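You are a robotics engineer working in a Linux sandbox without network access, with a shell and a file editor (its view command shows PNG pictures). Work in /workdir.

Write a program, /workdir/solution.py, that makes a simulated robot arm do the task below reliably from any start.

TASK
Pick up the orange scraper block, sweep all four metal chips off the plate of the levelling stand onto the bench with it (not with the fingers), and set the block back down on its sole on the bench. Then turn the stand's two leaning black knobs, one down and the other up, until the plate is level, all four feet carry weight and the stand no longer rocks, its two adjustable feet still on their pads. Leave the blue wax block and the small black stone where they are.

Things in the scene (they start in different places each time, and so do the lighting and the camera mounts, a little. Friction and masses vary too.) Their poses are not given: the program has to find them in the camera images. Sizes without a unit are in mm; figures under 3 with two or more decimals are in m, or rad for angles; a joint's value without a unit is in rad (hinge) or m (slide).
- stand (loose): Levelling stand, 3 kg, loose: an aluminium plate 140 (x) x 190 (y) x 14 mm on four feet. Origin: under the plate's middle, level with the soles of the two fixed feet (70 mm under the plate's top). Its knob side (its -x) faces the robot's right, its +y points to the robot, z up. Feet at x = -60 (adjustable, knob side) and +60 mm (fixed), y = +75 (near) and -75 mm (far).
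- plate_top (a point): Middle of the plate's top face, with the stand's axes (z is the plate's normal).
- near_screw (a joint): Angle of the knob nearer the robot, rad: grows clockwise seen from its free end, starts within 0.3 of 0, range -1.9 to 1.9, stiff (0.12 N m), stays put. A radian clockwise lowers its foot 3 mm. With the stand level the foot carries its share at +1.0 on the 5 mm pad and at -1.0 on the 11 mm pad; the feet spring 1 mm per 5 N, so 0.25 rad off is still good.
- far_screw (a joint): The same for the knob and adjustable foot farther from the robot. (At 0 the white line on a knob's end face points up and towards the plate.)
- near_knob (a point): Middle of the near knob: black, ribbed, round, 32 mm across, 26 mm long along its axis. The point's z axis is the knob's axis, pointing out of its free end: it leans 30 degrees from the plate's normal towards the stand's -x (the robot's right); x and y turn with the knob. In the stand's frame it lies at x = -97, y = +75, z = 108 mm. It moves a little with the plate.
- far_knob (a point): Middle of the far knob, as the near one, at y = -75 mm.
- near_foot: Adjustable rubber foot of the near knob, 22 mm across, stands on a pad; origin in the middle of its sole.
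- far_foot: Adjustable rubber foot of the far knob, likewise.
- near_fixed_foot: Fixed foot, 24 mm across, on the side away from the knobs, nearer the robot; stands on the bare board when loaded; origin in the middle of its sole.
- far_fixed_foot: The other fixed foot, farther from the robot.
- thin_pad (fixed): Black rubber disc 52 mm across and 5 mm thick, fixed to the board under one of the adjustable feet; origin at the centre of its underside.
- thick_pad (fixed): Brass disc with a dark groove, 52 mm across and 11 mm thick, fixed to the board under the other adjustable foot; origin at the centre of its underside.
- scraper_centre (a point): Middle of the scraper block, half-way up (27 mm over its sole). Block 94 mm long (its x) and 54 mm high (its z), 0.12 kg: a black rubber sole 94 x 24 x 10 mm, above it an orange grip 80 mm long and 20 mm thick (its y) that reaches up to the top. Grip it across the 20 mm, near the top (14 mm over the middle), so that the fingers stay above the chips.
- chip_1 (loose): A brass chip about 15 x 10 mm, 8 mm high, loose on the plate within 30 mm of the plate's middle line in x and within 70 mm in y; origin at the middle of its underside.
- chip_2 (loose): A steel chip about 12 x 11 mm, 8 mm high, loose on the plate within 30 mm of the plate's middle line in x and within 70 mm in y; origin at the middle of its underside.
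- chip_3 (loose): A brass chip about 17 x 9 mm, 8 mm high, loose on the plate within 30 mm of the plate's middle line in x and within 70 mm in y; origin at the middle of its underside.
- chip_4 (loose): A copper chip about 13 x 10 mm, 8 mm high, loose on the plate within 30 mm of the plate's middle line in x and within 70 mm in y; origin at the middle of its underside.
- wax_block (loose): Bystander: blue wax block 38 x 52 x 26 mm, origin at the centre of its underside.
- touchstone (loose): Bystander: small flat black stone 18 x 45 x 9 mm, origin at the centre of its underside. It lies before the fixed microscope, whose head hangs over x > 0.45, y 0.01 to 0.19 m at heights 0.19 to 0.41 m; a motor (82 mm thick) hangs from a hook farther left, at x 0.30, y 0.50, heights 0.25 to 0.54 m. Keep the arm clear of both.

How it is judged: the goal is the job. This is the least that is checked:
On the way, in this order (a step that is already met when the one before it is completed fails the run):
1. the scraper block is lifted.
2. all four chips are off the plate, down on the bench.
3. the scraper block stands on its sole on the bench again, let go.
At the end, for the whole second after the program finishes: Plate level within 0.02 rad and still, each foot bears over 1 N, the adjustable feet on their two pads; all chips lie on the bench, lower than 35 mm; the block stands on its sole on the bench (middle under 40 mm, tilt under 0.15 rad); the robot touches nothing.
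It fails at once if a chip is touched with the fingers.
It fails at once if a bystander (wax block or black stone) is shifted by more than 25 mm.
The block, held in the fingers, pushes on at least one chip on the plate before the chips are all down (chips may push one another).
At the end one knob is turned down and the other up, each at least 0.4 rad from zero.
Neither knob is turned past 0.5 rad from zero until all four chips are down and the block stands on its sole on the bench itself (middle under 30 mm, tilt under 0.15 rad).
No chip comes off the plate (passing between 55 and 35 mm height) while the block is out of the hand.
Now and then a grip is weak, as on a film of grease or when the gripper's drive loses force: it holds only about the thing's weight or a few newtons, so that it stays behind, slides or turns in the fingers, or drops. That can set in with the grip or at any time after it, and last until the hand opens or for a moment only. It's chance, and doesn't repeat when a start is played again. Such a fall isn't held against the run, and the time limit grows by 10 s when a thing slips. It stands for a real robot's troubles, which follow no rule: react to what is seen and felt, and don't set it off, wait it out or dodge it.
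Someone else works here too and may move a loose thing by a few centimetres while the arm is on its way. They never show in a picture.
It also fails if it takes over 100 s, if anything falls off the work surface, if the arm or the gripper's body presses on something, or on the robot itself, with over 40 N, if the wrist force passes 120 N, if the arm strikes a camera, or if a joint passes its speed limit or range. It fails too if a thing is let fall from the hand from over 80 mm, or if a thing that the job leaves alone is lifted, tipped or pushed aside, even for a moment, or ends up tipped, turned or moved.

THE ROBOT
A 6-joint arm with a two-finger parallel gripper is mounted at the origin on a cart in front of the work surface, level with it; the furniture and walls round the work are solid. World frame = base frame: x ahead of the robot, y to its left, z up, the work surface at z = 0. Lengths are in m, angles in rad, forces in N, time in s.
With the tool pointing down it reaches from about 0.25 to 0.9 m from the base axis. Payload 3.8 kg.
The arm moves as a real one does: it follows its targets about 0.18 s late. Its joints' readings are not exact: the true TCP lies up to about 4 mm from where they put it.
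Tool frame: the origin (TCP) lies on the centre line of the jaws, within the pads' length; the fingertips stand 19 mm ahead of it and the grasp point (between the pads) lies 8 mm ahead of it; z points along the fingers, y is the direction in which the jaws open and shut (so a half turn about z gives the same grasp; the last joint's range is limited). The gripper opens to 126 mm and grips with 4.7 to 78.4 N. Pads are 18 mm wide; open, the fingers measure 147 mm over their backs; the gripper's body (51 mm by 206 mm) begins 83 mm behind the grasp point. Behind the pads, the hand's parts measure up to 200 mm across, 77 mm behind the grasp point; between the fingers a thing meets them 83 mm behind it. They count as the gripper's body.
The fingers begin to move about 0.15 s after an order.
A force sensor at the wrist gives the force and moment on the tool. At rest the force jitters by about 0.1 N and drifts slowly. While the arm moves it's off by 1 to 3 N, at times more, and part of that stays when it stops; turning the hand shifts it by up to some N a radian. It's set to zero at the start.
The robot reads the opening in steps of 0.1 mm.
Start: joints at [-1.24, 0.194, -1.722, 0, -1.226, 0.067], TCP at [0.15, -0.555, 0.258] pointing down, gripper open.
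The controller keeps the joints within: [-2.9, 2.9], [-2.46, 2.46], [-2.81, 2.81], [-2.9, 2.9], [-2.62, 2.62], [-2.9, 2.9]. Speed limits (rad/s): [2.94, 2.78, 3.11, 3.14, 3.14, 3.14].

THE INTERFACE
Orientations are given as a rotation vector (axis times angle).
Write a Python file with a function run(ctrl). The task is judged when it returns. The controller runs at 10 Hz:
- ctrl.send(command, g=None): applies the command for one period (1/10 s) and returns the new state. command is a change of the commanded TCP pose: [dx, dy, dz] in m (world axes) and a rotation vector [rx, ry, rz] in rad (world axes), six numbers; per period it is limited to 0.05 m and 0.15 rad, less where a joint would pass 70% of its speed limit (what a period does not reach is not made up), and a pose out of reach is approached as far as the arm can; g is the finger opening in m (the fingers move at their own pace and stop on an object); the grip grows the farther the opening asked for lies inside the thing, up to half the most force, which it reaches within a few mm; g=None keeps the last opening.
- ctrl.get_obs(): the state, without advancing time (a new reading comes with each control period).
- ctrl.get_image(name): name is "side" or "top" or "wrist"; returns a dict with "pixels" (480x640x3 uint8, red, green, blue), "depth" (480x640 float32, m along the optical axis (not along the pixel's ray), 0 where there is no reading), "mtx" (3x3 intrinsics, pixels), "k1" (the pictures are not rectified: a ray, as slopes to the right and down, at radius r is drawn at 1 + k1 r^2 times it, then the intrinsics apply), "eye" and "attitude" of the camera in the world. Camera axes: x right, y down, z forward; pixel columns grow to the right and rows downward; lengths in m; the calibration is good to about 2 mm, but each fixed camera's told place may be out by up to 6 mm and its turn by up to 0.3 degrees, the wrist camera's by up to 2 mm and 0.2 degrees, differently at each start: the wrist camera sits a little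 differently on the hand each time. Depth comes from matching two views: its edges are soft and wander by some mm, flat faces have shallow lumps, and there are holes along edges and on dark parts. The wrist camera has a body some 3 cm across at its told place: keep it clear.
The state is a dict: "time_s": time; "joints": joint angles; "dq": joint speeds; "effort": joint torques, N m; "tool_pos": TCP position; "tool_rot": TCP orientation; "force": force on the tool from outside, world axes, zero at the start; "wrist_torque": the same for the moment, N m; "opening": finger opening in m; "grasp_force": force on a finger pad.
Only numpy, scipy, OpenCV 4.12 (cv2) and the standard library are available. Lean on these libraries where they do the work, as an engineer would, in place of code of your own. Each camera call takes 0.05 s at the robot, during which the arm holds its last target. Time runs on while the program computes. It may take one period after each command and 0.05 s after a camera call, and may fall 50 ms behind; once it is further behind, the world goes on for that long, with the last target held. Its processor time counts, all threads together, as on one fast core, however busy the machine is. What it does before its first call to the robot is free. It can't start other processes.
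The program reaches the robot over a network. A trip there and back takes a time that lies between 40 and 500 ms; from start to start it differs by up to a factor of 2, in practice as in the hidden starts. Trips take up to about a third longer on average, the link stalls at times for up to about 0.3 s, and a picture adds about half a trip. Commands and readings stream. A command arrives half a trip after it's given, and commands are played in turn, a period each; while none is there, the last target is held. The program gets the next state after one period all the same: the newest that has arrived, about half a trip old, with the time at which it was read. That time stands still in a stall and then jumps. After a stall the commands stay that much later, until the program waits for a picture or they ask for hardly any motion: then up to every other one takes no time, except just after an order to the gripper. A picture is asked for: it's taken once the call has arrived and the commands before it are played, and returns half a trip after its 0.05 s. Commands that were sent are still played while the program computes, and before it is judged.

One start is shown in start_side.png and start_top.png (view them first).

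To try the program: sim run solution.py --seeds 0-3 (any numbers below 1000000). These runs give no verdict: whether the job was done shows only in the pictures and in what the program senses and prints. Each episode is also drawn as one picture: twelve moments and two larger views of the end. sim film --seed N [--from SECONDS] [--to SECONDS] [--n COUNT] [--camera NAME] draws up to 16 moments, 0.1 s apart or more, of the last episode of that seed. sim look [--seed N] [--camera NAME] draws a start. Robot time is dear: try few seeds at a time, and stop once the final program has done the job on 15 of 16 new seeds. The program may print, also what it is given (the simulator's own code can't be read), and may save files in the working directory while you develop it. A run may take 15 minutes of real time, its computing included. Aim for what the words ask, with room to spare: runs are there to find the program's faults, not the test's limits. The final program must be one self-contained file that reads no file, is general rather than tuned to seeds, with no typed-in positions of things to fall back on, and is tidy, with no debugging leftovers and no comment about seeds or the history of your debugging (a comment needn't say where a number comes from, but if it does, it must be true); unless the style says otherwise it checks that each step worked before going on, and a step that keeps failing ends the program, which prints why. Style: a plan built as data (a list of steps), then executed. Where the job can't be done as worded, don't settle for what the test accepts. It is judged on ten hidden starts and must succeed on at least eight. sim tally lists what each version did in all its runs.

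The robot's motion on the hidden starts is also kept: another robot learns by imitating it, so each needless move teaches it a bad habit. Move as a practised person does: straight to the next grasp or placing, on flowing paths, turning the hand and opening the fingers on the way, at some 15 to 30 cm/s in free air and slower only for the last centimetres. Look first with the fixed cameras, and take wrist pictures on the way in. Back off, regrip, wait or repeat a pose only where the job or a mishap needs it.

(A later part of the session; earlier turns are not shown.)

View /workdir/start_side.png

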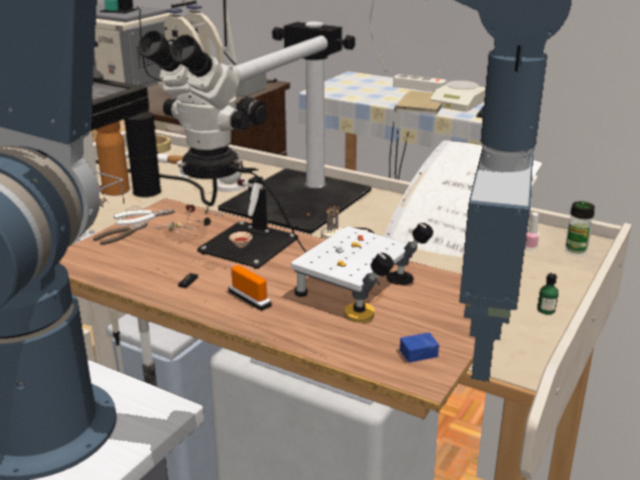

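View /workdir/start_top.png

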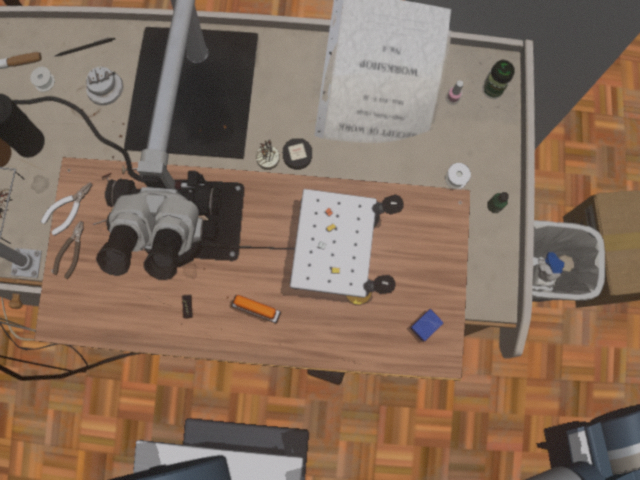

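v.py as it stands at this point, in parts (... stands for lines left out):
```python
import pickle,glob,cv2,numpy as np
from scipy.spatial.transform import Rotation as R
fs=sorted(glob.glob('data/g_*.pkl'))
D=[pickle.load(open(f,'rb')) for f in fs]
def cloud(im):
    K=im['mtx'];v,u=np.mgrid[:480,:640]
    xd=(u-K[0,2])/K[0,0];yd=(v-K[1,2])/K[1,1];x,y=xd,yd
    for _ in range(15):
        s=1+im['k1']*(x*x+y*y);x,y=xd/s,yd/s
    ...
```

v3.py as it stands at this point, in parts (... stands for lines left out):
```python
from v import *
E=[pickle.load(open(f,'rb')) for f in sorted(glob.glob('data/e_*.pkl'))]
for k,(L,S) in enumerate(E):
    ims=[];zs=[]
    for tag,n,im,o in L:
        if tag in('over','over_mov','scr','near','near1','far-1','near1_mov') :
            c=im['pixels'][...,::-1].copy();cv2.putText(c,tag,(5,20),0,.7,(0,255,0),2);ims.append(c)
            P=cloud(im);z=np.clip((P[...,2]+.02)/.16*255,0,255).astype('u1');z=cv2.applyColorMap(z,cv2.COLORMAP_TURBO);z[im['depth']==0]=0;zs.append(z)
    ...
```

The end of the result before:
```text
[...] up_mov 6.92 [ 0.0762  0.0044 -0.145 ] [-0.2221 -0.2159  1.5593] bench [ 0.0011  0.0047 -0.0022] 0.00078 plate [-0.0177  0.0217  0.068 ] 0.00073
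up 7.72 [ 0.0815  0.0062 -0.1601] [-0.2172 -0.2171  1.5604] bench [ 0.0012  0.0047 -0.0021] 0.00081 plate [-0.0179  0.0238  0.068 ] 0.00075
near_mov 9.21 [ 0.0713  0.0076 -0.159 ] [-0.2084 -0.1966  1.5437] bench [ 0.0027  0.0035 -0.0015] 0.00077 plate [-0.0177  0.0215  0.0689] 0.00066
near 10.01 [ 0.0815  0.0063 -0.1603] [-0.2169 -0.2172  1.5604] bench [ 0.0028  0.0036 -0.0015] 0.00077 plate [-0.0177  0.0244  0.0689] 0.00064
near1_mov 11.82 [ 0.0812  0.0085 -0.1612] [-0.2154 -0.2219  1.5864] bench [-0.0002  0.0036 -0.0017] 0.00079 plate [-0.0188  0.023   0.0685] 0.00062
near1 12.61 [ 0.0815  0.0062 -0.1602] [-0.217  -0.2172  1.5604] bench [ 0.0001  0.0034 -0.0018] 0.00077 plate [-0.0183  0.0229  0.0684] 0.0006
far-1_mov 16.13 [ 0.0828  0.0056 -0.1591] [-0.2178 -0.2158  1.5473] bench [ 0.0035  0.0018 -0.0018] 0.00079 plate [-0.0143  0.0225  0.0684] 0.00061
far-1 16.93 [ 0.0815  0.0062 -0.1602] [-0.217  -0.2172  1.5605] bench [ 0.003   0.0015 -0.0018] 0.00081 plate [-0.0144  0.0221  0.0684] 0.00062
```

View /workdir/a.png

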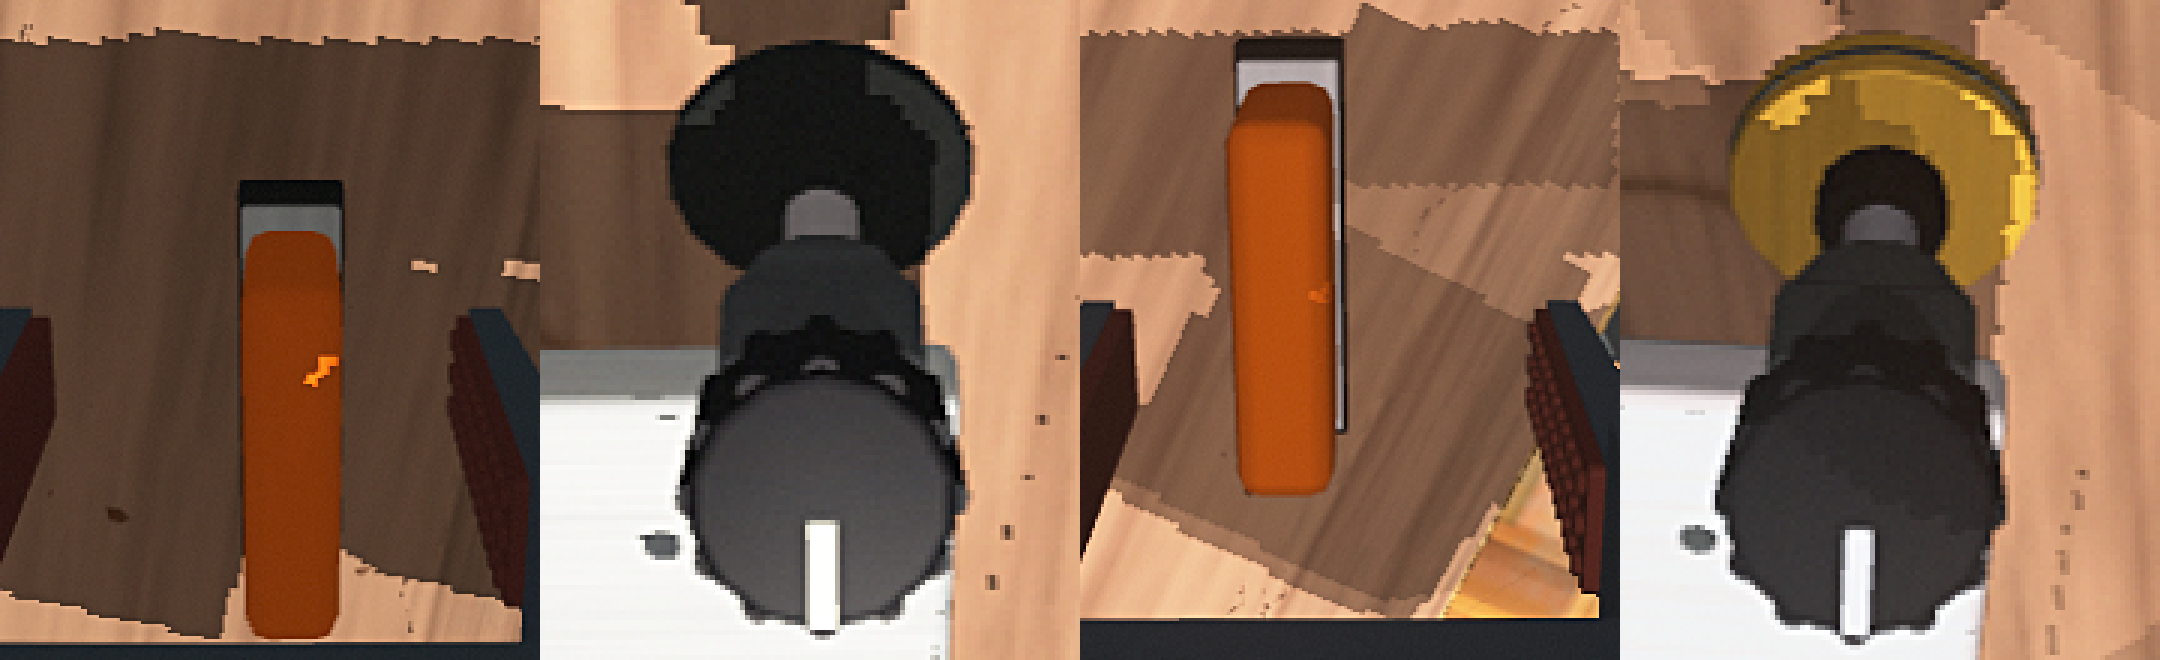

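```bash
cd /workdir; cat > solution.py <<'E'
"""Sweep the chips off the levelling stand with the scraper block, then level the stand.

The job is the list PLAN at the end of this file; run() executes it. Every step checks
its own result and raises Mishap when it went wrong. Poses are 4x4 matrices, units are SI.
"""
from dataclasses import dataclass
from functools import lru_cache
from typing import Callable

import cv2
import numpy as np
from scipy.optimize import least_squares
from scipy.spatial.transform import Rotation

cv2.setNumThreads(1)

# The stand. Its pose is that of the middle of the plate's top face.
PLATE_HALF = np.array([0.070, 0.095])
PLATE_HEIGHT = 0.070
NEAR, FAR = 0.075, -0.075           # y of a knob, its foot and its pad
PAD_X, PAD_RADIUS = -0.060, 0.026
KNOB_X, KNOB_Z, KNOB_LEAN = -0.097, 0.038, np.pi / 6
KNOB_RADIUS, KNOB_HALF_LENGTH = 0.016, 0.013
LINE_MIDDLE = 0.0085                # radius of the white line's middle on a knob's face
THIN_PAD_ANGLE, THICK_PAD_ANGLE = 1.0, -1.0
KNOB_TOLERANCE, LEVEL_TOLERANCE = 0.10, 0.015
CHIP_REACH = 0.010                  # from a chip's middle to its farthest corner

# The scraper block. Its pose is that of the middle of its sole.
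SOLE_HALF = np.array([0.047, 0.012])
BLOCK_HEIGHT, HOLD_HEIGHT = 0.054, 0.041
GRIP_CENTRE, GRIP_HALF = np.array([0, 0, 0.033]), np.array([0.040, 0.010, 0.021])
GRIP_ROUNDING = 0.003

# The hand and how it moves.
PERIOD = 0.1
GRASP_AHEAD, TIP_AHEAD = 0.008, 0.019
HAND_LEAN = 0.2                     # keeps the wrist away from the microscope
OPENING, SHUT = 0.056, 0.0
FAST, MEDIUM, SLOW, TURN_SPEED = 0.26, 0.12, 0.05, 1.1
SWEEP_GAP, CARRY_GAP = 0.0025, 0.028    # between the sole and the plate
BUMP_FORCE = 10.0
UP = np.array([0.0, 0.0, 1.0])


class Mishap(Exception):
    """A step went wrong. The plan resumes at step `back_to`, by default the same step."""

    def __init__(self, reason, back_to=None):
        super().__init__(reason)
        self.back_to = back_to


# ---------------------------------------------------------------- geometry

def pose(position=(0, 0, 0), rotvec=(0, 0, 0)):
    frame = np.eye(4)
    frame[:3, :3] = Rotation.from_rotvec(rotvec).as_matrix()
    frame[:3, 3] = position
    return frame


def rotvec_of(frame):
    return Rotation.from_matrix(frame[:3, :3]).as_rotvec()


def yaw_of(frame):
    return np.arctan2(frame[1, 0], frame[0, 0])


def tilt_of(frame):
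    return np.arccos(np.clip(frame[2, 2], -1, 1))


def to_world(frame, points):
    return np.asarray(points) @ frame[:3, :3].T + frame[:3, 3]


def to_local(frame, points):
    return (np.asarray(points) - frame[:3, 3]) @ frame[:3, :3]


def shifted(frame, offset):
    """The pose moved along the world's axes."""
    return pose(offset) @ frame


def raised_to(frame, height):
    return shifted(frame, UP * max(0.0, height - frame[2, 3]))


def box_distance(points, half):
    """Signed distance from a centred box or rectangle, negative inside."""
    excess = np.abs(points) - half
    return np.linalg.norm(np.maximum(excess, 0), axis=-1) + np.minimum(excess.max(axis=-1), 0)


def thinned(points, count):
    return points[::max(1, len(points) // count)]


def fit_plane(frame, points):
    """The frame, tilted and lifted onto the plane through most of the points."""
    local = to_local(frame, thinned(points, 3000))
    terms = np.c_[local[:, :2], np.ones(len(local))]
    keep = np.ones(len(local), bool)
    for _ in range(5):
        plane = np.linalg.lstsq(terms[keep], local[keep, 2], rcond=None)[0]
        error = np.abs(local[:, 2] - terms @ plane)
        keep = error < 3.5 * np.median(error)
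    return frame @ pose([0, 0, plane[2]], [plane[1], -plane[0], 0])


FLIP = pose(rotvec=[0, np.pi, 0])   # tool pointing along a thing's -z, camera on its -x side
BLOCK_GRASP = (pose([0, 0, HOLD_HEIGHT], [0, -HAND_LEAN, 0]) @ FLIP @ pose([0, 0, -GRASP_AHEAD]))


def knob_frame(stand, y):
    """Middle of a knob; z out of its free end, x along its white line at angle 0."""
    return stand @ pose([KNOB_X, y, KNOB_Z], [0, -KNOB_LEAN, 0])


def knob_grasp(knob, angle, back=0.0):
    """Tool pose on the knob's axis, turned clockwise by `angle`, `back` short of gripping."""
    return knob @ pose([0, 0, GRASP_AHEAD + back], [0, 0, -angle]) @ FLIP


# ---------------------------------------------------------------- pictures

@lru_cache(maxsize=None)
def pixel_rays(fx, fy, cx, cy, k1):
    rows, columns = np.mgrid[:480, :640].astype(np.float32)
    x, y = (columns - cx) / fx, (rows - cy) / fy
    drawn, scale = x * x + y * y, np.ones_like(x)
    for _ in range(6):
        scale = 1 + k1 * drawn / (scale * scale)
    return np.dstack([x / scale, y / scale, np.ones_like(x)])


def grown(mask, radius):
    return cv2.dilate(mask.astype(np.uint8), np.ones((2 * radius + 1,) * 2, np.uint8)) > 0


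def shrunk(mask, radius):
    return ~grown(~mask, radius)


def outline(mask):
    return mask & ~shrunk(mask, 1)


def blobs(mask, least):
    """The connected parts with at least `least` pixels, largest first."""
    _, labels, stats, _ = cv2.connectedComponentsWithStats(mask.astype(np.uint8))
    areas = stats[1:, cv2.CC_STAT_AREA]
    return [labels == i + 1 for i in np.argsort(-areas) if areas[i] >= least]


class View:
    """One camera picture. `mount` is the wrist camera's pose in the tool frame."""

    def __init__(self, image, mount=None):
        mtx = image["mtx"]
        self.camera = pose(image["eye"], image["attitude"])
        self.rays = pixel_rays(*map(float, (mtx[0, 0], mtx[1, 1], mtx[0, 2], mtx[1, 2], image["k1"])))
        self.cloud = self.rays * image["depth"][..., None]
        self.valid = image["depth"] > 0
        self.hue, self.saturation, self.value = cv2.split(cv2.cvtColor(image["pixels"], cv2.COLOR_RGB2HSV))
        self.orange = (self.hue >= 5) & (self.hue <= 19) & (self.saturation > 185) & (self.value > 60)
        self.hand = np.zeros_like(self.valid)
        if mount is not None:
            self.tool = self.camera @ np.linalg.inv(mount)
            x, _, z = self.coordinates(self.tool)
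            self.hand = self.valid & ~self.orange & (z < TIP_AHEAD + 0.003) & ((np.abs(x) < 0.014) | (z < -0.06))

    def coordinates(self, frame):
        """Images of x, y and z of every pixel's point in the frame."""
        return cv2.split(cv2.transform(self.cloud, (np.linalg.inv(frame) @ self.camera)[:3]))

    def points(self, mask):
        return to_world(self.camera, self.cloud[mask & self.valid])

    def on_plane(self, mask, frame):
        """Where the pixels' rays meet the frame's xy plane, as x and y in that frame."""
        camera = np.linalg.inv(frame) @ self.camera
        rays = self.rays[mask] @ camera[:3, :3].T
        return camera[:2, 3] - rays[:, :2] * (camera[2, 3] / rays[:, 2:])


def find_stand(view):
    """Rough pose of the stand: the pale face of the plate's size at the plate's height."""
    z = view.coordinates(pose())[2]
    pale = view.valid & (np.abs(z - PLATE_HEIGHT) < 0.016) & (view.saturation < 70) & (view.value > 80)
    for blob in blobs(grown(shrunk(shrunk(grown(pale, 1), 1), 3), 3), 2000):
        flat = view.on_plane(blob, pose(UP * PLATE_HEIGHT))
        centre, size, degrees = cv2.minAreaRect(flat.astype(np.float32))
        if np.abs(np.sort(size) - 2 * PLATE_HALF).max() < 0.025:
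            yaw = (np.radians(degrees) + (np.pi / 2 if size[0] > size[1] else 0)) % np.pi
            return pose([*centre, PLATE_HEIGHT], UP * yaw)
    return None


def fit_stand(view, stand):
    """Refine the stand's pose from the plate's face and its free edges in a wrist picture."""
    x, y, z = view.coordinates(stand)
    face = (np.abs(x) < 0.055) & (np.abs(y) < 0.080) & (np.abs(z) < 0.012) & (view.saturation < 60)
    points = view.points(face)
    if len(points) < 3000:
        raise Mishap("the plate is not where it was seen", back_to="survey")
    stand = fit_plane(stand, points)
    x, y, z = view.coordinates(stand)
    plate = view.valid & (np.abs(z) < 0.004) & (np.abs(x) < 0.11) & (np.abs(y) < 0.135)
    beside_drop = grown(view.valid & (z < -0.02), 6) & ~grown(view.valid & (z > 0.006), 8)
    edge = thinned(view.on_plane(outline(shrunk(grown(plate, 2), 2)) & beside_drop, stand), 300)

    def residuals(shift):
        c, s = np.cos(shift[2]), np.sin(shift[2])
        return np.r_[box_distance((edge - shift[:2]) @ [[c, -s], [s, c]], PLATE_HALF), shift * [0.1, 0.1, 0.01]]

    shift = least_squares(residuals, np.zeros(3), loss="soft_l1", f_scale=0.001, x_scale=[1, 1, 10],
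                          max_nfev=20).x
    return stand @ pose([*shift[:2], 0], UP * shift[2])


def find_chips(view, stand):
    """x and y on the plate of the chips that a wrist picture shows there."""
    x, y, z = view.coordinates(stand)
    on_plate = view.valid & (np.abs(x) < PLATE_HALF[0]) & (np.abs(y) < PLATE_HALF[1]) & (z > -0.003)
    on_plate &= (x > -0.052) | (np.abs(y) < 0.055)      # leaves out the knobs' mounts
    on_plate &= ~grown(view.hand | shrunk(view.valid & (z > 0.012), 1), 10)
    height = cv2.blur(np.where(on_plate, z, 0), (7, 7))
    return [np.array([x[blob].mean(), y[blob].mean()]) for blob in blobs(on_plate & (height > 0.0022), 40)]


def brass_share(view, stand, y_pad):
    """Share of brass-coloured pixels among those that show the pad's place."""
    x, y, z = view.coordinates(stand @ pose([PAD_X, y_pad, -PLATE_HEIGHT]))
    pad = view.valid & (np.hypot(x, y) < PAD_RADIUS) & (z < 0.016)
    brass = (view.hue >= 17) & (view.hue <= 36) & (view.saturation > 110) & (view.value > 40)
    return (pad & brass).sum() / max(pad.sum(), 100)


def measure_knob(view, knob):
    """The knob's refined frame and its clockwise angle, from its end face and white line."""
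    face = knob @ pose(UP * KNOB_HALF_LENGTH)
    for reach, depth in ((0.030, 0.012), (0.021, 0.004)):
        x, y, z = view.coordinates(face)
        near = view.valid & ~view.hand & (np.hypot(x, y) < reach) & (np.abs(z) < depth)
        if near.sum() < 300:
            raise Mishap("the knob is not in the wrist picture")
        level = np.percentile(z[near], 70)
        top = near & (np.abs(z - level) < 0.002)
        face = face @ pose([x[top].mean(), y[top].mean(), np.median(z[top])])
    x, y, z = view.coordinates(face)
    disc = shrunk(grown(view.valid & (np.hypot(x, y) < KNOB_RADIUS) & (np.abs(z) < 0.003), 3), 3)
    core = disc.copy()
    core[disc] = np.linalg.norm(view.on_plane(disc, face), axis=1) < 0.013
    dark, bright = np.median(view.value[core]), np.percentile(view.value[core], 98)
    lines = blobs(core & (view.value > (dark + bright) / 2), 25)
    if bright - dark < 30 or not lines:
        raise Mishap("the knob's white line cannot be seen")
    line = view.on_plane(lines[0], face).astype(np.float32)
    along = cv2.fitLine(line, cv2.DIST_L2, 0, 0.01, 0.01)[:2, 0]
    along *= np.sign(along @ line.mean(axis=0))
    return face @ pose(-UP * KNOB_HALF_LENGTH), -np.arctan2(along[1], along[0])


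def grip_blob(view):
    """The largest orange patch that could be the block's grip."""
    z = view.coordinates(pose())[2]
    found = blobs(view.orange & (~view.valid | ((z > -0.03) & (z < 0.25))), 120)
    return found[0] if found and (found[0] & view.valid).sum() > 60 else None


def fit_block(view, blob, guess, free):
    """Fit the grip's box to the blob's depth and outline, changing the `free` ones of the guess's
    six coordinates. Returns the block's pose and the misfit."""
    points = thinned(view.points(shrunk(blob, 2)), 150)
    border = np.ones_like(blob)
    border[2:-2, 2:-2] = False
    rim = thinned(view.rays[outline(blob) & ~grown(view.hand, 6) & ~border][:, :2], 120)
    core = GRIP_HALF - GRIP_ROUNDING
    corners = GRIP_CENTRE + core * (2 * np.array(list(np.ndindex(2, 2, 2))) - 1)

    def changed(values):
        change = np.zeros(6)
        change[free] = values
        return guess @ pose(change[:3], change[3:])

    def residuals(values):
        block = changed(values)
        seen = to_local(view.camera, to_world(block, corners))
        hull = cv2.convexHull((seen[:, :2] / seen[:, 2:]).astype(np.float32))
        outside = [-cv2.pointPolygonTest(hull, ray, True) for ray in rim.tolist()]
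        return np.r_[box_distance(to_local(block, points) - GRIP_CENTRE, core),
                     np.array(outside) * seen[:, 2].mean()] - GRIP_ROUNDING

    scale = np.array([1, 1, 1, 30, 30, 30])[free]
    fit = least_squares(lambda v: residuals((v - 1) * scale), np.ones(len(free)), diff_step=1e-4,
                        loss="soft_l1", f_scale=0.001, ftol=1e-3, max_nfev=15)
    return changed((fit.x - 1) * scale), np.abs(fit.fun).mean()


def find_standing_block(view):
    """Pose of the block if the picture shows it on its sole, with its x to the robot's left."""
    blob = grip_blob(view)
    if blob is None:
        return None
    points = view.points(blob)
    top = np.percentile(points[:, 2], 85)
    points = points[points[:, 2] > top - 0.012]
    along = cv2.fitLine(points[:, :2].astype(np.float32), cv2.DIST_L2, 0, 0.01, 0.01)[:2, 0]
    guess = pose([*points[:, :2].mean(axis=0), top - BLOCK_HEIGHT], UP * (np.arctan2(along[1], along[0]) % np.pi))
    block, misfit = fit_block(view, blob, guess, [0, 1, 2, 5])
    return block, misfit


# ---------------------------------------------------------------- the arm

class Arm:
    """Keeps the commanded tool pose and streams smooth paths to the controller."""

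    def __init__(self, ctrl):
        self.ctrl = ctrl
        image = ctrl.get_image("wrist")
        self.state = ctrl.get_obs()
        self.target = self.tool
        self.mount = np.linalg.inv(self.tool) @ pose(image["eye"], image["attitude"])

    @property
    def tool(self):
        return pose(self.state["tool_pos"], self.state["tool_rot"])

    @property
    def force(self):
        return np.asarray(self.state["force"])

    def look(self, camera="wrist"):
        view = View(self.ctrl.get_image(camera), self.mount if camera == "wrist" else None)
        self.state = self.ctrl.get_obs()
        return view

    def step(self, target, opening=None):
        turn = rotvec_of(target @ np.linalg.inv(self.target))
        self.state = self.ctrl.send(np.r_[target[:3, 3] - self.target[:3, 3], turn], opening)
        self.target = target

    def path(self, legs):
        """One pose per period through (pose, speed) legs, with corners and speed changes rounded."""
        back = np.linalg.inv(self.target)
        knots, times = [np.r_[self.target[:3, 3], 0, 0, 0]], [0.0]
        for goal, speed in legs:
            knots.append(np.r_[goal[:3, 3], rotvec_of(goal @ back)])
            length, angle = np.linalg.norm((knots[-1] - knots[-2]).reshape(2, 3), axis=1)
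            times.append(times[-1] + max(length / speed, angle / TURN_SPEED, 1e-3))
        count = int(np.ceil(times[-1] / PERIOD))
        clock = np.arange(-1, count + 3) * times[-1] / count
        columns = [np.convolve(np.interp(clock, times, column), np.ones(3) / 3, "valid")
                   for column in np.transpose(knots)]
        return [pose(row[:3], row[3:]) @ pose(rotvec=rotvec_of(self.target)) for row in np.transpose(columns)]

    def move(self, *legs, opening=None, watch=None):
        """Follow the legs, calling `watch` each period; stop and back away on a bump."""
        rest, trail = self.force, [self.target]
        for target in self.path(legs):
            self.step(target, opening)
            trail.append(target)
            if np.linalg.norm(self.force - rest) > BUMP_FORCE:
                for earlier in trail[-2:-8:-1]:
                    self.step(earlier)
                raise Mishap("the hand bumped into something")
            if watch:
                watch()

    def settle(self, periods=2):
        for _ in range(periods):
            self.step(self.target)

    def grip(self):
        """Shut the fingers until they press on something or meet; returns the opening."""
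        for _ in range(20):
            before = self.state["opening"]
            self.step(self.target, SHUT)
            stopped = abs(self.state["opening"] - before) < 0.0005
            if stopped and (self.state["grasp_force"] > 1 or before < 0.003):
                break
        return self.state["opening"]

    def release(self, width):
        """Open the fingers until they are clear of a thing of that width."""
        for _ in range(15):
            self.step(self.target, OPENING)
            if self.state["opening"] > width + 0.004:
                return
        raise Mishap("the fingers do not open")


# ---------------------------------------------------------------- the steps

class Job:
    """The arm and what is known about the scene."""

    def __init__(self, ctrl):
        self.arm = Arm(ctrl)
        self.stand = None
        self.block = None           # the block's pose when last seen on its sole
        self.home = None            # where it was first picked up
        self.hold = None            # the tool's pose in the block's frame while it is held
        self.knob = None            # frame and angle of the knob between the fingers
        self.knob_angle = None
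        self.hand_angle = 0.0       # the hand's clockwise turn about the knobs' axis
        self.goal_angles = {}

    def watch_block(self):
        if self.arm.state["opening"] < GRIP_HALF[1]:
            self.hold = None
            raise Mishap("the block slipped out of the fingers", back_to="pick")

    def measure_hold(self, view):
        """Update how the block sits in the fingers from a wrist picture."""
        self.watch_block()
        blob = grip_blob(view)
        if blob is None:
            raise Mishap("the block is not seen in the hand", back_to="pick")
        block, misfit = fit_block(view, blob, view.tool @ np.linalg.inv(self.hold), [0, 1, 2, 4])
        self.hold = np.linalg.inv(block) @ view.tool
        print("hold", (self.hold[:3, 3] - BLOCK_GRASP[:3, 3]) * 1e3, rotvec_of(self.hold @ np.linalg.inv(BLOCK_GRASP)), misfit)

    def over_plate(self, x, y, gap):
        """Tool pose that puts the block's sole across the plate, `gap` above it."""
        return self.stand @ pose([x, y, gap]) @ self.hold


def survey(job):
    view = job.arm.look("top")
    job.stand = find_stand(view)
    job.block, misfit = find_standing_block(view)
    print("top", job.stand[:3, 3], yaw_of(job.stand), job.block[:3, 3], yaw_of(job.block), misfit)


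def pick_block(job):
    arm = job.arm
    arm.move((job.block @ BLOCK_GRASP @ pose([0, 0, -0.085]), FAST), opening=OPENING)
    job.block, misfit = find_standing_block(arm.look())
    print("wrist", job.block[:3, 3], yaw_of(job.block), misfit)
    grasp = job.block @ BLOCK_GRASP
    arm.move((grasp @ pose([0, 0, -0.04]), FAST * 0.7), (grasp, MEDIUM))
    if abs(arm.grip() - 2 * GRIP_HALF[1]) > 0.004:
        raise Mishap("the fingers missed the block")
    job.hold, job.home = BLOCK_GRASP, job.block


def sweep(job):
    arm = job.arm
    start = -PLATE_HALF[1] - 0.007
    hover = job.over_plate(0, start, CARRY_GAP)
    arm.move((raised_to(arm.target, hover[2, 3]), FAST), (hover, FAST), watch=job.watch_block)
    view = arm.look()
    job.measure_hold(view)
    job.stand = fit_stand(view, job.stand)
    chips = find_chips(view, job.stand)
    print("stand", job.stand[:3, 3], yaw_of(job.stand), job.stand[:2, 2], np.round(chips, 3).tolist())
    lane = 0
    end = PLATE_HALF[1] - SOLE_HALF[1] + 0.006
    arm.move((job.over_plate(lane, start, SWEEP_GAP), SLOW * 1.6), (job.over_plate(lane, start + 0.008, SWEEP_GAP), SLOW),
             (job.over_plate(lane, end - 0.04, SWEEP_GAP), MEDIUM),
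             (job.over_plate(lane, end, SWEEP_GAP), SLOW * 1.4), (job.over_plate(lane, end + 0.005, 0.035), MEDIUM),
             watch=job.watch_block)
    view = arm.look()
    job.measure_hold(view)
    job.stand = fit_stand(view, job.stand)
    chips = find_chips(view, job.stand)
    print("stand", job.stand[:3, 3], yaw_of(job.stand), job.stand[:2, 2], np.round(chips, 3).tolist())
    if chips:
        raise Mishap("chips are left on the plate")


def set_block_down(job):
    arm = job.arm
    place = pose(job.home[:3, 3], UP * yaw_of(job.stand)) @ job.hold
    arm.move((raised_to(place, place[2, 3] + 0.085), FAST), (shifted(place, UP * 0.012), FAST * 0.8), (place, SLOW), watch=job.watch_block)
    arm.release(2 * GRIP_HALF[1])
    job.hold = None
    job.block, misfit = find_standing_block(arm.look())
    print("down", job.block[:3, 3], yaw_of(job.block), misfit)


def reach_knob(job, y):
    arm = job.arm
    knob = knob_frame(job.stand, y)
    clear = arm.target @ pose([0, 0, -(0.045 if job.knob is not None else 0.075)])
    arm.move((clear, FAST), (knob_grasp(knob, job.hand_angle, 0.065), FAST), opening=OPENING)
    view = arm.look()
    if not job.goal_angles:
        near, far = (brass_share(view, job.stand, pad) for pad in (NEAR, FAR))
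        print("brass", near, far, find_chips(view, fit_stand(view, job.stand)))
        thick = NEAR if near > far else FAR
        job.goal_angles = {thick: THICK_PAD_ANGLE, -thick: THIN_PAD_ANGLE}
    job.knob, job.knob_angle = measure_knob(view, knob)
    print("knob", to_local(knob, job.knob[:3, 3]) * 1e3, job.knob_angle)
    arm.move((knob_grasp(job.knob, job.hand_angle, 0.03), MEDIUM * 1.3), (knob_grasp(job.knob, job.hand_angle), MEDIUM * 0.8))


def turn_knob(job, y):
    arm = job.arm
    print("width", arm.grip())
    job.hand_angle += job.goal_angles[y] - job.knob_angle
    for target in arm.path([(knob_grasp(job.knob, job.hand_angle), SLOW)]):
        arm.step(target)
    arm.settle(1)
    arm.release(2 * KNOB_RADIUS)
    knob, job.knob_angle = measure_knob(arm.look(), job.knob)
    print("turned", to_local(job.knob, knob[:3, 3]) * 1e3, job.knob_angle)
    if abs(job.goal_angles[y] - job.knob_angle) > KNOB_TOLERANCE:
        raise Mishap("the knob did not follow the hand")


def check_level(job):
    arm = job.arm
    arm.move((arm.target @ pose([0, 0, -0.07]), FAST * 0.7))
    view = arm.look()
    job.stand = fit_stand(view, job.stand)
    print("level", job.stand[:3, 3], yaw_of(job.stand), job.stand[:2, 2])


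# ---------------------------------------------------------------- the plan

@dataclass(frozen=True)
class Step:
    name: str
    action: Callable
    arguments: tuple = ()
    tries: int = 4


PLAN = [
    Step("survey", survey),
    Step("pick", pick_block),
    Step("sweep", sweep),
    Step("set down", set_block_down),
    Step("reach near knob", reach_knob, (NEAR,)),
    Step("turn near knob", turn_knob, (NEAR,)),
    Step("reach far knob", reach_knob, (FAR,)),
    Step("turn far knob", turn_knob, (FAR,)),
    Step("check level", check_level),
]


def run(ctrl):
    job = Job(ctrl)
    names = [step.name for step in PLAN]
    failures = dict.fromkeys(names, 0)
    index = 0
    while index < len(PLAN):
        step = PLAN[index]
        try:
            step.action(job, *step.arguments)
            index += 1
        except Mishap as mishap:
            failures[step.name] += 1
            print(f"{job.arm.state['time_s']:.1f} s, {step.name}: {mishap}")
            if failures[step.name] >= step.tries:
                print(f"Stopping: step '{step.name}' failed {step.tries} times.")
                return
            index = names.index(mishap.back_to or step.name)
    print("Done.")
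E
cat > t1.py <<'E'
from solution import *
import pickle,glob,time
np.set_printoptions(precision=4,suppress=True,linewidth=200)
for f in sorted(glob.glob('data/g_*.pkl')):
    d=pickle.load(open(f,'rb'));t=time.process_time();v=View(d['top']);s=find_stand(v);b,m=find_standing_block(v);print(s[:3,3],yaw_of(s),b[:3,3],yaw_of(b),m,time.process_time()-t)
for f in sorted(glob.glob('data/e_*.pkl')):
    L,S=pickle.load(open(f,'rb'));s0=find_stand(View(L[0][2]));o=L[2][3];im=L[2][2];mount=np.linalg.inv(pose(o['tool_pos'],o['tool_rot']))@pose(im['eye'],im['attitude'])
    print(s0[:3,3],yaw_of(s0))
    for tag,n,im,o in L:
        if n!='wrist':continue
        t=time.process_time();v=View(im,mount);t1=time.process_time();s=fit_stand(v,s0);t2=time.process_time();c=find_chips(v,s);t3=time.process_time()
        print(tag,s[:3,3],round(yaw_of(s),3),np.round(np.array(c)*1e3).tolist(),np.diff([t,t1,t2,t3]))
        if 'scr' in tag or 'up' in tag:
            b,m=find_standing_block(v);print('   block',b[:3,3],yaw_of(b),m,time.process_time()-t3)
        if 'near' in tag or 'far' in tag:
            k0=knob_frame(s,NEAR if 'near' in tag else FAR);k,a=measure_knob(v,k0);print('   knob',k[:3,3],to_local(k0,k[:3,3])*1e3,a,time.process_time()-t3,brass_share(v,s,NEAR),brass_share(v,s,FAR))
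E
OMP_NUM_THREADS=1 python t1.py
```

```text
[ 0.5662 -0.2106  0.07  ] 1.3670023185923812 [ 0.4174 -0.0366 -0.0007] 1.2368531637703453 0.0032856001234236308 0.10862720799999992
[ 0.5502 -0.2084  0.07  ] 1.4070081913294974 [ 0.3928 -0.0609 -0.0027] 1.7455395913803042 0.002894269246670157 0.03152030100000003
[ 0.5369 -0.216   0.07  ] 1.5982691782691798 [ 0.4147 -0.0572 -0.0028] 1.7168771191403827 0.0029874156759649214 0.03396494699999986
[ 0.5522 -0.1651  0.07  ] 1.7513906232801066 [ 0.4229 -0.0451 -0.0033] 1.6857528148385357 0.0027436144585003333 0.03648017400000003
[ 0.5703 -0.1957  0.07  ] 1.4031544640740983 [ 0.3919 -0.0507 -0.0019] 1.9156733555240621 0.0027476468156877832 0.03674775600000002
[ 0.5656 -0.1823  0.07  ] 1.4864233887195513 [ 0.3873 -0.0381  0.0023] 1.6916805747779877 0.0025005376794201067 0.030587097999999813
[ 0.5369 -0.216   0.07  ] 1.5982691782691798
over_mov [ 0.535  -0.2131  0.0692] 1.577 [[8.0, 20.0], [5.0, -56.0], [25.0, -20.0], [4.0, 57.0]] [0.0329 0.0188 0.0096]
over [ 0.5351 -0.2138  0.0692] 1.586 [[26.0, -21.0], [6.0, -56.0], [4.0, 58.0], [8.0, 21.0]] [0.0056 0.0204 0.0082]
scr_mov [ 0.5353 -0.2151  0.0688] 1.602 [[6.0, 59.0], [26.0, -19.0], [9.0, 22.0]] [0.0053 0.0165 0.0081]
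   block [ 0.4016 -0.034  -0.0011] 1.7334296079811102 0.0007602891660385409 0.022051441999999977
scr [ 0.5352 -0.2149  0.0687] 1.604 [[26.0, -18.0], [13.0, 58.0]] [0.0065 0.0164 0.007 ]
   block [ 0.4015 -0.0339 -0.0011] 1.7311994739751424 0.0005378800125931921 0.029145827000000235
up_mov [ 0.5359 -0.2151  0.0688] 1.602 [[6.0, -53.0], [10.0, 22.0], [7.0, 59.0], [26.0, -19.0]] [0.0073 0.0123 0.0062]
   block [ 0.4019 -0.0344 -0.0012] 1.7327011436592816 0.0007286982678095397 0.012799151999999925
up [ 0.5351 -0.2157  0.0687] 1.6 [[27.0, -20.0], [7.0, -55.0], [10.0, 21.0], [7.0, 58.0]] [0.0043 0.0116 0.0059]
   block [ 0.4023 -0.0346 -0.0012] 1.7256691450147819 0.0007639975341903714 0.011242714000000209
near_mov [ 0.5331 -0.2182  0.0693] 1.6 [[10.0, 55.0], [9.0, -59.0]] [0.0042 0.0112 0.0052]
   knob [ 0.4631 -0.3143  0.1033] [ 2.7185 -3.013  -2.3579] 0.0119901085 0.01563658900000009 0.0 0.7531120331950207
near [ 0.5326 -0.2189  0.0692] 1.615 [[12.0, 54.0], [7.0, -58.0]] [0.0035 0.0109 0.0054]
   knob [ 0.4631 -0.3147  0.1032] [ 3.7005 -2.1028 -3.3316] 0.03474162 0.01492994000000003 0.0 0.7519346517626827
near1_mov [ 0.5331 -0.2192  0.0688] 1.588 [[30.0, -24.0], [11.0, -59.0], [9.0, 55.0], [13.0, 18.0]] [0.0037 0.0127 0.006 ]
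   knob [ 0.4649 -0.3148  0.1031] [ 2.573  -5.8994 -2.0601] -0.0055055018 0.01412171200000012 0.0 0.7076791321724236
near1 [ 0.5337 -0.2193  0.0687] 1.588 [[10.0, -58.0], [29.0, -23.0], [9.0, 55.0], [13.0, 19.0]] [0.0038 0.0124 0.0058]
   knob [ 0.4652 -0.3147  0.1032] [ 2.8451 -5.6113 -2.0307] 0.011928492 0.014603820000000045 0.0 0.7273519163763066
far-1_mov [ 0.5401 -0.2173  0.0689] 1.602 [[9.0, 61.0], [29.0, -17.0], [8.0, -52.0], [12.0, 24.0]] [0.0035 0.0121 0.006 ]
   knob [ 0.6124 -0.3086  0.1069] [ 3.3021  4.6859 -2.2055] -0.048927847 0.015204057000000049 0.0 0.7612186084808563
far-1 [ 0.5397 -0.2173  0.0689] 1.592 [[8.0, 61.0], [10.0, -53.0], [28.0, -18.0], [12.0, 24.0]] [0.0035 0.0116 0.0063]
   knob [ 0.6125 -0.3087  0.1069] [ 3.9603  3.2651 -2.4635] -0.06512871 0.014893556000000086 0.0 0.7595141700404858
[ 0.5703 -0.1957  0.07  ] 1.4031544640740983
over_mov [ 0.5748 -0.2006  0.0673] 1.419 [[19.0, 62.0], [26.0, -17.0], [1.0, -55.0], [25.0, 11.0]] [0.0042 0.0135 0.0062]
over [ 0.5742 -0.1984  0.0673] 1.358 [[24.0, -16.0], [13.0, 62.0], [3.0, -56.0], [23.0, 11.0]] [0.0038 0.0118 0.0058]
scr_mov [ 0.5747 -0.2011  0.0668] 1.396 [[17.0, 64.0]] [0.004  0.0121 0.0047]
   block [ 0.3927 -0.0488 -0.0032] 2.0040197516485154 0.0008477040354829338 0.011372197000000028
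scr [ 0.5747 -0.2006  0.0666] 1.4 [] [0.0039 0.0115 0.0044]
   block [ 0.3927 -0.0488 -0.0032] 1.9940716561577132 0.000814595455297998 0.011886605000000383
up_mov [ 0.5751 -0.2012  0.0666] 1.396 [[17.0, 64.0]] [0.0043 0.0138 0.0052]
   block [ 0.393  -0.0487 -0.0031] 1.9742633019347648 0.0007795825388896039 0.010982723999999777
up [ 0.576  -0.2011  0.0666] 1.398 [[17.0, 64.0], [25.0, 13.0]] [0.0044 0.0122 0.0051]
   block [ 0.3934 -0.0483 -0.0031] 2.0036712063019366 0.0009275497611042196 0.00998756799999967
near_mov [ 0.5732 -0.2024  0.0675] 1.398 [[5.0, -58.0], [20.0, 60.0], [22.0, -19.0]] [0.0041 0.0116 0.0059]
   knob [ 0.4867 -0.2822  0.1048] [ 3.1972 -2.7461 -2.6972] -0.00306948 0.01478251499999983 0.7145343777197564 0.0
near [ 0.573  -0.2035  0.0676] 1.401 [[20.0, 60.0], [6.0, -58.0]] [0.0038 0.0125 0.005 ]
   knob [ 0.4869 -0.2824  0.1045] [ 4.4882 -2.5905 -3.3011] 0.04272804 0.014282660000000114 0.7073065283182015 0.0
near1_mov [ 0.5737 -0.2034  0.067 ] 1.409 [[6.0, -57.0], [20.0, 60.0], [27.0, -19.0], [28.0, 10.0]] [0.0037 0.0121 0.0062]
   knob [ 0.4888 -0.2827  0.1046] [ 4.8777 -3.2177 -3.0609] 0.0074366992 0.015139662000000165 0.7160145219846712 0.0
near1 [ 0.5734 -0.2028  0.067 ] 1.392 [[6.0, -57.0], [28.0, -19.0], [19.0, 61.0], [27.0, 10.0]] [0.0043 0.0126 0.0064]
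   knob [ 0.489  -0.2827  0.1046] [ 3.4747 -5.2794 -2.1752] -0.021308342 0.014987409000000174 0.7476793248945147 0.0
far-1_mov [ 0.58   -0.2026  0.0672] 1.4 [[20.0, 66.0], [28.0, -12.0], [28.0, 16.0], [2.0, -49.0]] [0.0038 0.012  0.0061]
   knob [ 0.6336 -0.3067  0.102 ] [ 3.5592  5.136  -2.2695] -0.05282781 0.014787985999999975 0.7413744740532959 0.0
far-1 [ 0.5802 -0.2026  0.0672] 1.402 [[19.0, 66.0], [28.0, 16.0], [27.0, -12.0], [3.0, -50.0]] [0.0038 0.0119 0.0062]
   knob [ 0.6338 -0.3066  0.1021] [ 3.6097  5.3603 -2.1939] -0.05968776 0.01582269099999989 0.7449125824018343 0.0
```

```bash
cd /workdir; python - <<'E'
s=open('solution.py').read()
a=s.index('def fit_stand');b=s.index('def find_chips')
s=s[:a]+'''def align(frame, points, misfit, scale):
    """The frame, slid and turned in its plane until `misfit` of the points' x and y is least."""
    def residuals(shift):
        c, s = np.cos(shift[2]), np.sin(shift[2])
        return np.r_[misfit((points - shift[:2]) @ [[c, -s], [s, c]]).ravel(), shift * [0.1, 0.1, 0.01]]

    shift = least_squares(residuals, np.zeros(3), loss="soft_l1", f_scale=scale, x_scale=[1, 1, 10], max_nfev=20).x
    return frame @ pose([*shift[:2], 0], UP * shift[2])


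def fit_stand(view, stand):
    """Refine the stand's pose from a wrist picture: the plate's face, its free edges, its holes."""
    x, y, z = view.coordinates(stand)
    face = (np.abs(x) < 0.055) & (np.abs(y) < 0.080) & (np.abs(z) < 0.012) & (view.saturation < 60)
    points = view.points(face)
    if len(points) < 3000:
        raise Mishap("the plate is not where it was seen", back_to="survey")
    stand = fit_plane(stand, points)

    x, y, z = view.coordinates(stand)
    plate = view.valid & (np.abs(z) < 0.003) & (np.abs(x) < 0.11) & (np.abs(y) < 0.135)
    plate = shrunk(grown(plate, 2), 2)
    beside_drop = grown(view.valid & (z < -0.02), 6) & ~grown(view.valid & (z > 0.006), 8)
    edge = outline(plate) & beside_drop & view.valid
    stand = align(stand, thinned(np.c_[x[edge], y[edge]], 300), lambda xy: box_distance(xy, PLATE_HALF), 0.001)

    surround = cv2.morphologyEx(view.value, cv2.MORPH_CLOSE, np.ones((19, 19), np.uint8))
    dark = (view.value < 0.7 * surround) & shrunk(plate, 3)
    _, _, stats, centres = cv2.connectedComponentsWithStats(dark.astype(np.uint8))
    round_ones = (stats[:, 4] > 20) & (stats[:, 2:4].max(axis=1) < 19) & (stats[:, 4] > 0.6 * stats[:, 2] * stats[:, 3])
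    columns, rows = np.rint(centres[round_ones]).astype(int).T
    holes = view.on_plane((rows, columns), stand)
    global DBG; DBG = holes

    def off_grid(xy):
        return xy - np.rint(xy / HOLE_PITCH) * HOLE_PITCH

    holes = holes[np.abs(off_grid(holes)).max(axis=1) < 0.009]
    return align(stand, holes, off_grid, 0.0005) if len(holes) >= 5 else stand


'''+s[b:]
s=s.replace("PLATE_HEIGHT = 0.070\n","PLATE_HEIGHT = 0.070\nHOLE_PITCH = np.array([0.040, 0.025])   # grid of holes in the plate, one at its middle\n")
s=s.replace("    return face @ pose(-UP * KNOB_HALF_LENGTH), -np","    centre = line.mean(axis=0)\n    centre += along * (np.percentile((line - centre) @ along, 2) - LINE_START)\n    print('   line', centre*1e3, bright,dark)\n    return face @ pose([*centre, -KNOB_HALF_LENGTH]), -np")
s=s.replace("LINE_MIDDLE = 0.0085                # radius of the white line's middle on a knob's face","LINE_START = 0.002                  # radius at which the white line on a knob's face begins")
open('solution.py','w').write(s)
E
sed -i "s/^from solution import \*/from solution import *\nimport solution/" t1.py
echo "        if tag in('over',):print(np.round(solution.DBG*1e3,1).tolist())" >> t1.py
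OMP_NUM_THREADS=1 python t1.py | grep -v block
```

```text
[ 0.5662 -0.2106  0.07  ] 1.3670023185923812 [ 0.4174 -0.0366 -0.0007] 1.2368531637703453 0.0032856001234236308 0.16483309100000004
[ 0.5502 -0.2084  0.07  ] 1.4070081913294974 [ 0.3928 -0.0609 -0.0027] 1.7455395913803042 0.002894269246670157 0.031772032000000006
[ 0.5369 -0.216   0.07  ] 1.5982691782691798 [ 0.4147 -0.0572 -0.0028] 1.7168771191403827 0.0029874156759649214 0.034234034999999996
[ 0.5522 -0.1651  0.07  ] 1.7513906232801066 [ 0.4229 -0.0451 -0.0033] 1.6857528148385357 0.0027436144585003333 0.03190419200000005
[ 0.5703 -0.1957  0.07  ] 1.4031544640740983 [ 0.3919 -0.0507 -0.0019] 1.9156733555240621 0.0027476468156877832 0.03199045200000006
[ 0.5656 -0.1823  0.07  ] 1.4864233887195513 [ 0.3873 -0.0381  0.0023] 1.6916805747779877 0.0025005376794201067 0.03070548900000003
[ 0.5369 -0.216   0.07  ] 1.5982691782691798
over_mov [ 0.5357 -0.2127  0.0693] 1.604 [[8.0, 21.0], [3.0, -55.0], [24.0, -20.0], [5.0, 58.0]] [0.0203 0.0184 0.0077]
over [ 0.5356 -0.2128  0.0693] 1.604 [[25.0, -21.0], [4.0, -55.0], [5.0, 58.0], [8.0, 21.0]] [0.0049 0.0172 0.0078]
[[-38.4, 73.9], [-38.3, -51.7], [-38.8, -26.1], [-38.4, -1.6], [-38.9, 23.7], [-38.6, 48.8], [-38.7, -76.6], [1.1, 73.5], [1.1, -76.3], [1.7, -26.2], [1.1, -1.7], [0.6, 23.5], [0.9, 48.5], [26.9, 37.7], [40.9, -51.4], [41.1, -26.1], [41.3, -1.8], [41.6, 24.0], [41.9, 48.2], [41.3, 73.2], [41.5, -76.1]]
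scr_mov [ 0.5345 -0.2131  0.0688] 1.604 [[5.0, 58.0], [24.0, -20.0], [7.0, 21.0]] [0.0048 0.0169 0.0068]
scr [ 0.5347 -0.2133  0.0687] 1.607 [[25.0, -19.0], [12.0, 58.0]] [0.0051 0.0171 0.0058]
up_mov [ 0.5348 -0.2132  0.0688] 1.6 [[4.0, -54.0], [8.0, 21.0], [5.0, 58.0], [24.0, -20.0]] [0.0053 0.0166 0.0072]
up [ 0.5351 -0.213   0.0687] 1.601 [[24.0, -20.0], [4.0, -55.0], [7.0, 21.0], [4.0, 58.0]] [0.0048 0.0162 0.007 ]
near_mov [ 0.5362 -0.2136  0.0694] 1.598 [[6.0, 58.0], [5.0, -55.0]] [0.005  0.0169 0.0059]
   line [ 1.6092 -0.4223] 255.0 66.0
   knob [ 0.4634 -0.3129  0.1042] [ 0.3202 -0.407  -0.0442] 0.010768294 0.017244782999999986 0.0 0.9124613800205973
near [ 0.5364 -0.2138  0.0694] 1.602 [[7.0, 58.0], [3.0, -54.0]] [0.004  0.0163 0.0083]
   line [ 1.5564 -0.2481] 255.0 75.0
   knob [ 0.4634 -0.3134  0.104 ] [ 0.1325  0.307  -0.3736] 0.023153624 0.02728998700000007 0.0 0.8999456226209896
near1_mov [ 0.56   -0.1733  0.0702] 1.603 [[-16.0, 4.0], [-35.0, -30.0], [-35.0, 83.0], [-32.0, 46.0]] [0.0067 0.0288 0.0103]
Traceback (most recent call last):
  File "/workdir/t1.py", line 17, in <module>
    k0=knob_frame(s,NEAR if 'near' in tag else FAR);k,a=measure_knob(v,k0);print('   knob',k[:3,3],to_local(k0,k[:3,3])*1e3,a,time.process_time()-t3,brass_share(v,s,NEAR),brass_share(v,s,FAR))
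                                                        ~~~~~~~~~~~~^^^^^^
  File "/workdir/solution.py", line 270, in measure_knob
    raise Mishap("the knob is not in the wrist picture")
solution.Mishap: the knob is not in the wrist picture
```

```bash
cd /workdir; python - <<'E'
s=open('solution.py').read()
s=s.replace("""f_scale=scale, x_scale=[1, 1, 10], max_nfev=20).x""","""f_scale=scale,
                          x_scale=[0.003, 0.003, 0.03], max_nfev=25).x""")
s=s.replace("    global DBG; DBG = holes\n","")
s=s.replace("    holes = holes[np.abs(off","    print('   edge fit err',np.median(off_grid(holes),axis=0)*1e3,len(holes))\n    holes = holes[np.abs(off")
open('solution.py','w').write(s)
E
sed -i '$d' t1.py
OMP_NUM_THREADS=1 python t1.py | grep -v block | tail -n +7
```

```text
[ 0.5369 -0.216   0.07  ] 1.5982691782691798
   edge fit err [0.3368 0.0026] 19
over_mov [ 0.5357 -0.2127  0.0693] 1.604 [[8.0, 21.0], [3.0, -55.0], [24.0, -20.0], [5.0, 58.0]] [0.0156 0.0182 0.0068]
   edge fit err [ 1.2746 -1.4637] 21
over [ 0.5356 -0.2128  0.0693] 1.604 [[25.0, -21.0], [4.0, -55.0], [5.0, 58.0], [8.0, 21.0]] [0.0044 0.0174 0.0063]
   edge fit err [1.8888 0.9899] 9
scr_mov [ 0.5345 -0.2131  0.0688] 1.604 [[5.0, 58.0], [24.0, -20.0], [7.0, 21.0]] [0.0041 0.0159 0.0057]
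   edge fit err [1.6754 0.9502] 5
scr [ 0.5347 -0.2133  0.0687] 1.607 [[25.0, -19.0], [12.0, 58.0]] [0.0043 0.0159 0.0054]
   edge fit err [1.9034 1.1811] 12
up_mov [ 0.5348 -0.2132  0.0688] 1.6 [[4.0, -54.0], [8.0, 21.0], [5.0, 58.0], [24.0, -20.0]] [0.0042 0.0153 0.0061]
   edge fit err [2.6243 0.6293] 14
up [ 0.5351 -0.213   0.0687] 1.601 [[24.0, -20.0], [4.0, -55.0], [7.0, 21.0], [4.0, 58.0]] [0.0045 0.0147 0.0064]
   edge fit err [ 4.2514 -2.1973] 15
near_mov [ 0.5362 -0.2136  0.0694] 1.598 [[6.0, 58.0], [5.0, -55.0]] [0.0047 0.0162 0.0058]
   line [ 1.6092 -0.4223] 255.0 66.0
   knob [ 0.4634 -0.3129  0.1042] [ 0.3202 -0.407  -0.0442] 0.010768283 0.015630199000000067 0.0 0.9124613800205973
   edge fit err [ 4.9611 -3.2388] 12
near [ 0.5364 -0.2138  0.0694] 1.602 [[7.0, 58.0], [3.0, -54.0]] [0.004  0.0167 0.0054]
   line [ 1.5564 -0.2481] 255.0 75.0
   knob [ 0.4634 -0.3134  0.104 ] [ 0.1325  0.307  -0.3736] 0.023153579 0.015628905999999887 0.0 0.8999456226209896
   edge fit err [ 4.2933 -2.5155] 11
near1_mov [ 0.5363 -0.2141  0.0689] 1.603 [[24.0, -21.0], [5.0, -55.0], [5.0, 58.0], [8.0, 21.0]] [0.0043 0.0173 0.0073]
   line [1.3701 1.2321] 255.0 50.0
   knob [ 0.4636 -0.3136  0.1038] [ 0.5341  0.102  -0.1001] 0.007364122 0.018721297999999997 0.0 0.9123900293255132
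   edge fit err [ 4.425  -1.9555] 12
near1 [ 0.5362 -0.2141  0.0689] 1.605 [[4.0, -56.0], [24.0, -21.0], [5.0, 58.0], [8.0, 21.0]] [0.0047 0.0169 0.007 ]
   line [1.1791 1.5856] 255.0 47.0
   knob [ 0.4635 -0.3137  0.1037] [ 0.6258  0.287  -0.0751] 0.026669629 0.015311279000000066 0.0 0.9199695121951219
   edge fit err [3.942  2.7755] 15
far-1_mov [ 0.5367 -0.2127  0.0689] 1.6 [[5.0, 58.0], [25.0, -20.0], [4.0, -56.0], [7.0, 21.0]] [0.0044 0.0153 0.0061]
   line [ 0.5859 -1.3761] 255.0 38.0
   knob [ 0.6138 -0.3081  0.1073] [-0.0334 -0.0872  0.0527] -0.05049728 0.01581196500000015 0.0 0.9026979212737727
   edge fit err [3.8463 2.4263] 12
far-1 [ 0.5367 -0.2129  0.0689] 1.602 [[4.0, 58.0], [5.0, -56.0], [24.0, -21.0], [7.0, 21.0]] [0.0039 0.0164 0.0063]
   line [ 0.5522 -1.3337] 255.0 37.0
   knob [ 0.6138 -0.3082  0.1072] [ 0.0449 -0.0538  0.1205] -0.05719946 0.016065435000000017 0.0 0.9140625
[ 0.5703 -0.1957  0.07  ] 1.4031544640740983
   edge fit err [ 1.8438 -0.8236] 19
over_mov [ 0.5765 -0.1981  0.0673] 1.4 [[15.0, 64.0], [23.0, -15.0], [-0.0, -54.0], [22.0, 13.0]] [0.005  0.018  0.0073]
   edge fit err [ 0.4176 -0.8516] 20
over [ 0.5765 -0.1979  0.0673] 1.401 [[23.0, -15.0], [15.0, 64.0], [-0.0, -54.0], [22.0, 13.0]] [0.0045 0.0171 0.0068]
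   edge fit err [2.3231 0.5521] 4
scr_mov [ 0.5759 -0.2011  0.0667] 1.398 [[17.0, 65.0]] [0.0048 0.0151 0.0055]
   edge fit err [1.7802 0.2972] 1
scr [ 0.576  -0.2008  0.0665] 1.399 [] [0.0051 0.0152 0.0051]
   edge fit err [2.4579 0.3519] 4
up_mov [ 0.5761 -0.2012  0.0665] 1.396 [[17.0, 65.0]] [0.0046 0.0141 0.0052]
   edge fit err [2.611  0.8503] 7
up [ 0.5764 -0.1983  0.0667] 1.4 [[15.0, 64.0], [22.0, 12.0]] [0.005  0.0172 0.0059]
   edge fit err [ 4.1962 -2.402 ] 12
near_mov [ 0.5771 -0.198   0.0675] 1.398 [[0.0, -55.0], [15.0, 63.0], [17.0, -15.0]] [0.005  0.0165 0.0066]
   line [ 1.4063 -0.3943] 247.0 47.0
   knob [ 0.4874 -0.2811  0.1055] [ 0.2925 -0.048  -0.2073] -0.0033373714 0.017357268000000037 0.9130925507900677 0.0
   edge fit err [ 4.5654 -1.8987] 11
near [ 0.577  -0.198   0.0676] 1.396 [[14.0, 63.0], [0.0, -55.0]] [0.0043 0.0174 0.0064]
   line [1.6339 0.0292] 250.0 53.0
   knob [ 0.4872 -0.2811  0.1054] [ 0.4769 -0.0887 -0.0481] 0.037850216 0.01730533600000017 0.905829596412556 0.0
   edge fit err [ 4.6617 -2.5868] 18
near1_mov [ 0.5775 -0.1985  0.0671] 1.398 [[1.0, -54.0], [14.0, 63.0], [22.0, -16.0], [22.0, 13.0]] [0.0045 0.0186 0.0068]
   line [1.0626 1.2267] 252.0 43.0
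   knob [ 0.4878 -0.2816  0.1052] [ 0.6017 -0.0851  0.0226] -0.001798866 0.01630096499999989 0.9159248269040554 0.0
   edge fit err [ 3.8897 -2.8033] 18
near1 [ 0.5775 -0.1985  0.067 ] 1.399 [[1.0, -54.0], [23.0, -16.0], [14.0, 64.0], [22.0, 13.0]] [0.004  0.0175 0.0068]
   line [0.8385 1.2215] 251.0 42.0
   knob [ 0.4879 -0.2818  0.105 ] [ 0.4894 -0.0697  0.0353] -0.014929265 0.017620184999999955 0.9135109864422627 0.0
   edge fit err [3.2613 2.5815] 18
far-1_mov [ 0.5776 -0.1977  0.0673] 1.396 [[15.0, 63.0], [24.0, -15.0], [23.0, 13.0], [-2.0, -52.0]] [0.0048 0.0175 0.0071]
   line [ 0.754  -1.7548] 248.57999999999993 41.0
   knob [ 0.6355 -0.3064  0.1023] [ 0.7121 -0.2277 -0.1927] -0.056884 0.01891749999999992 0.9212598425196851 0.0
   edge fit err [3.5652 2.896 ] 19
far-1 [ 0.5777 -0.1977  0.0673] 1.397 [[14.0, 63.0], [23.0, 13.0], [23.0, -15.0], [-1.0, -53.0]] [0.0046 0.0172 0.0066]
   line [ 0.5886 -1.7194] 247.0 41.0
   knob [ 0.6356 -0.3064  0.1023] [ 0.6477 -0.1117 -0.149 ] -0.06962606 0.016696406000000108 0.9221706533380936 0.0
```

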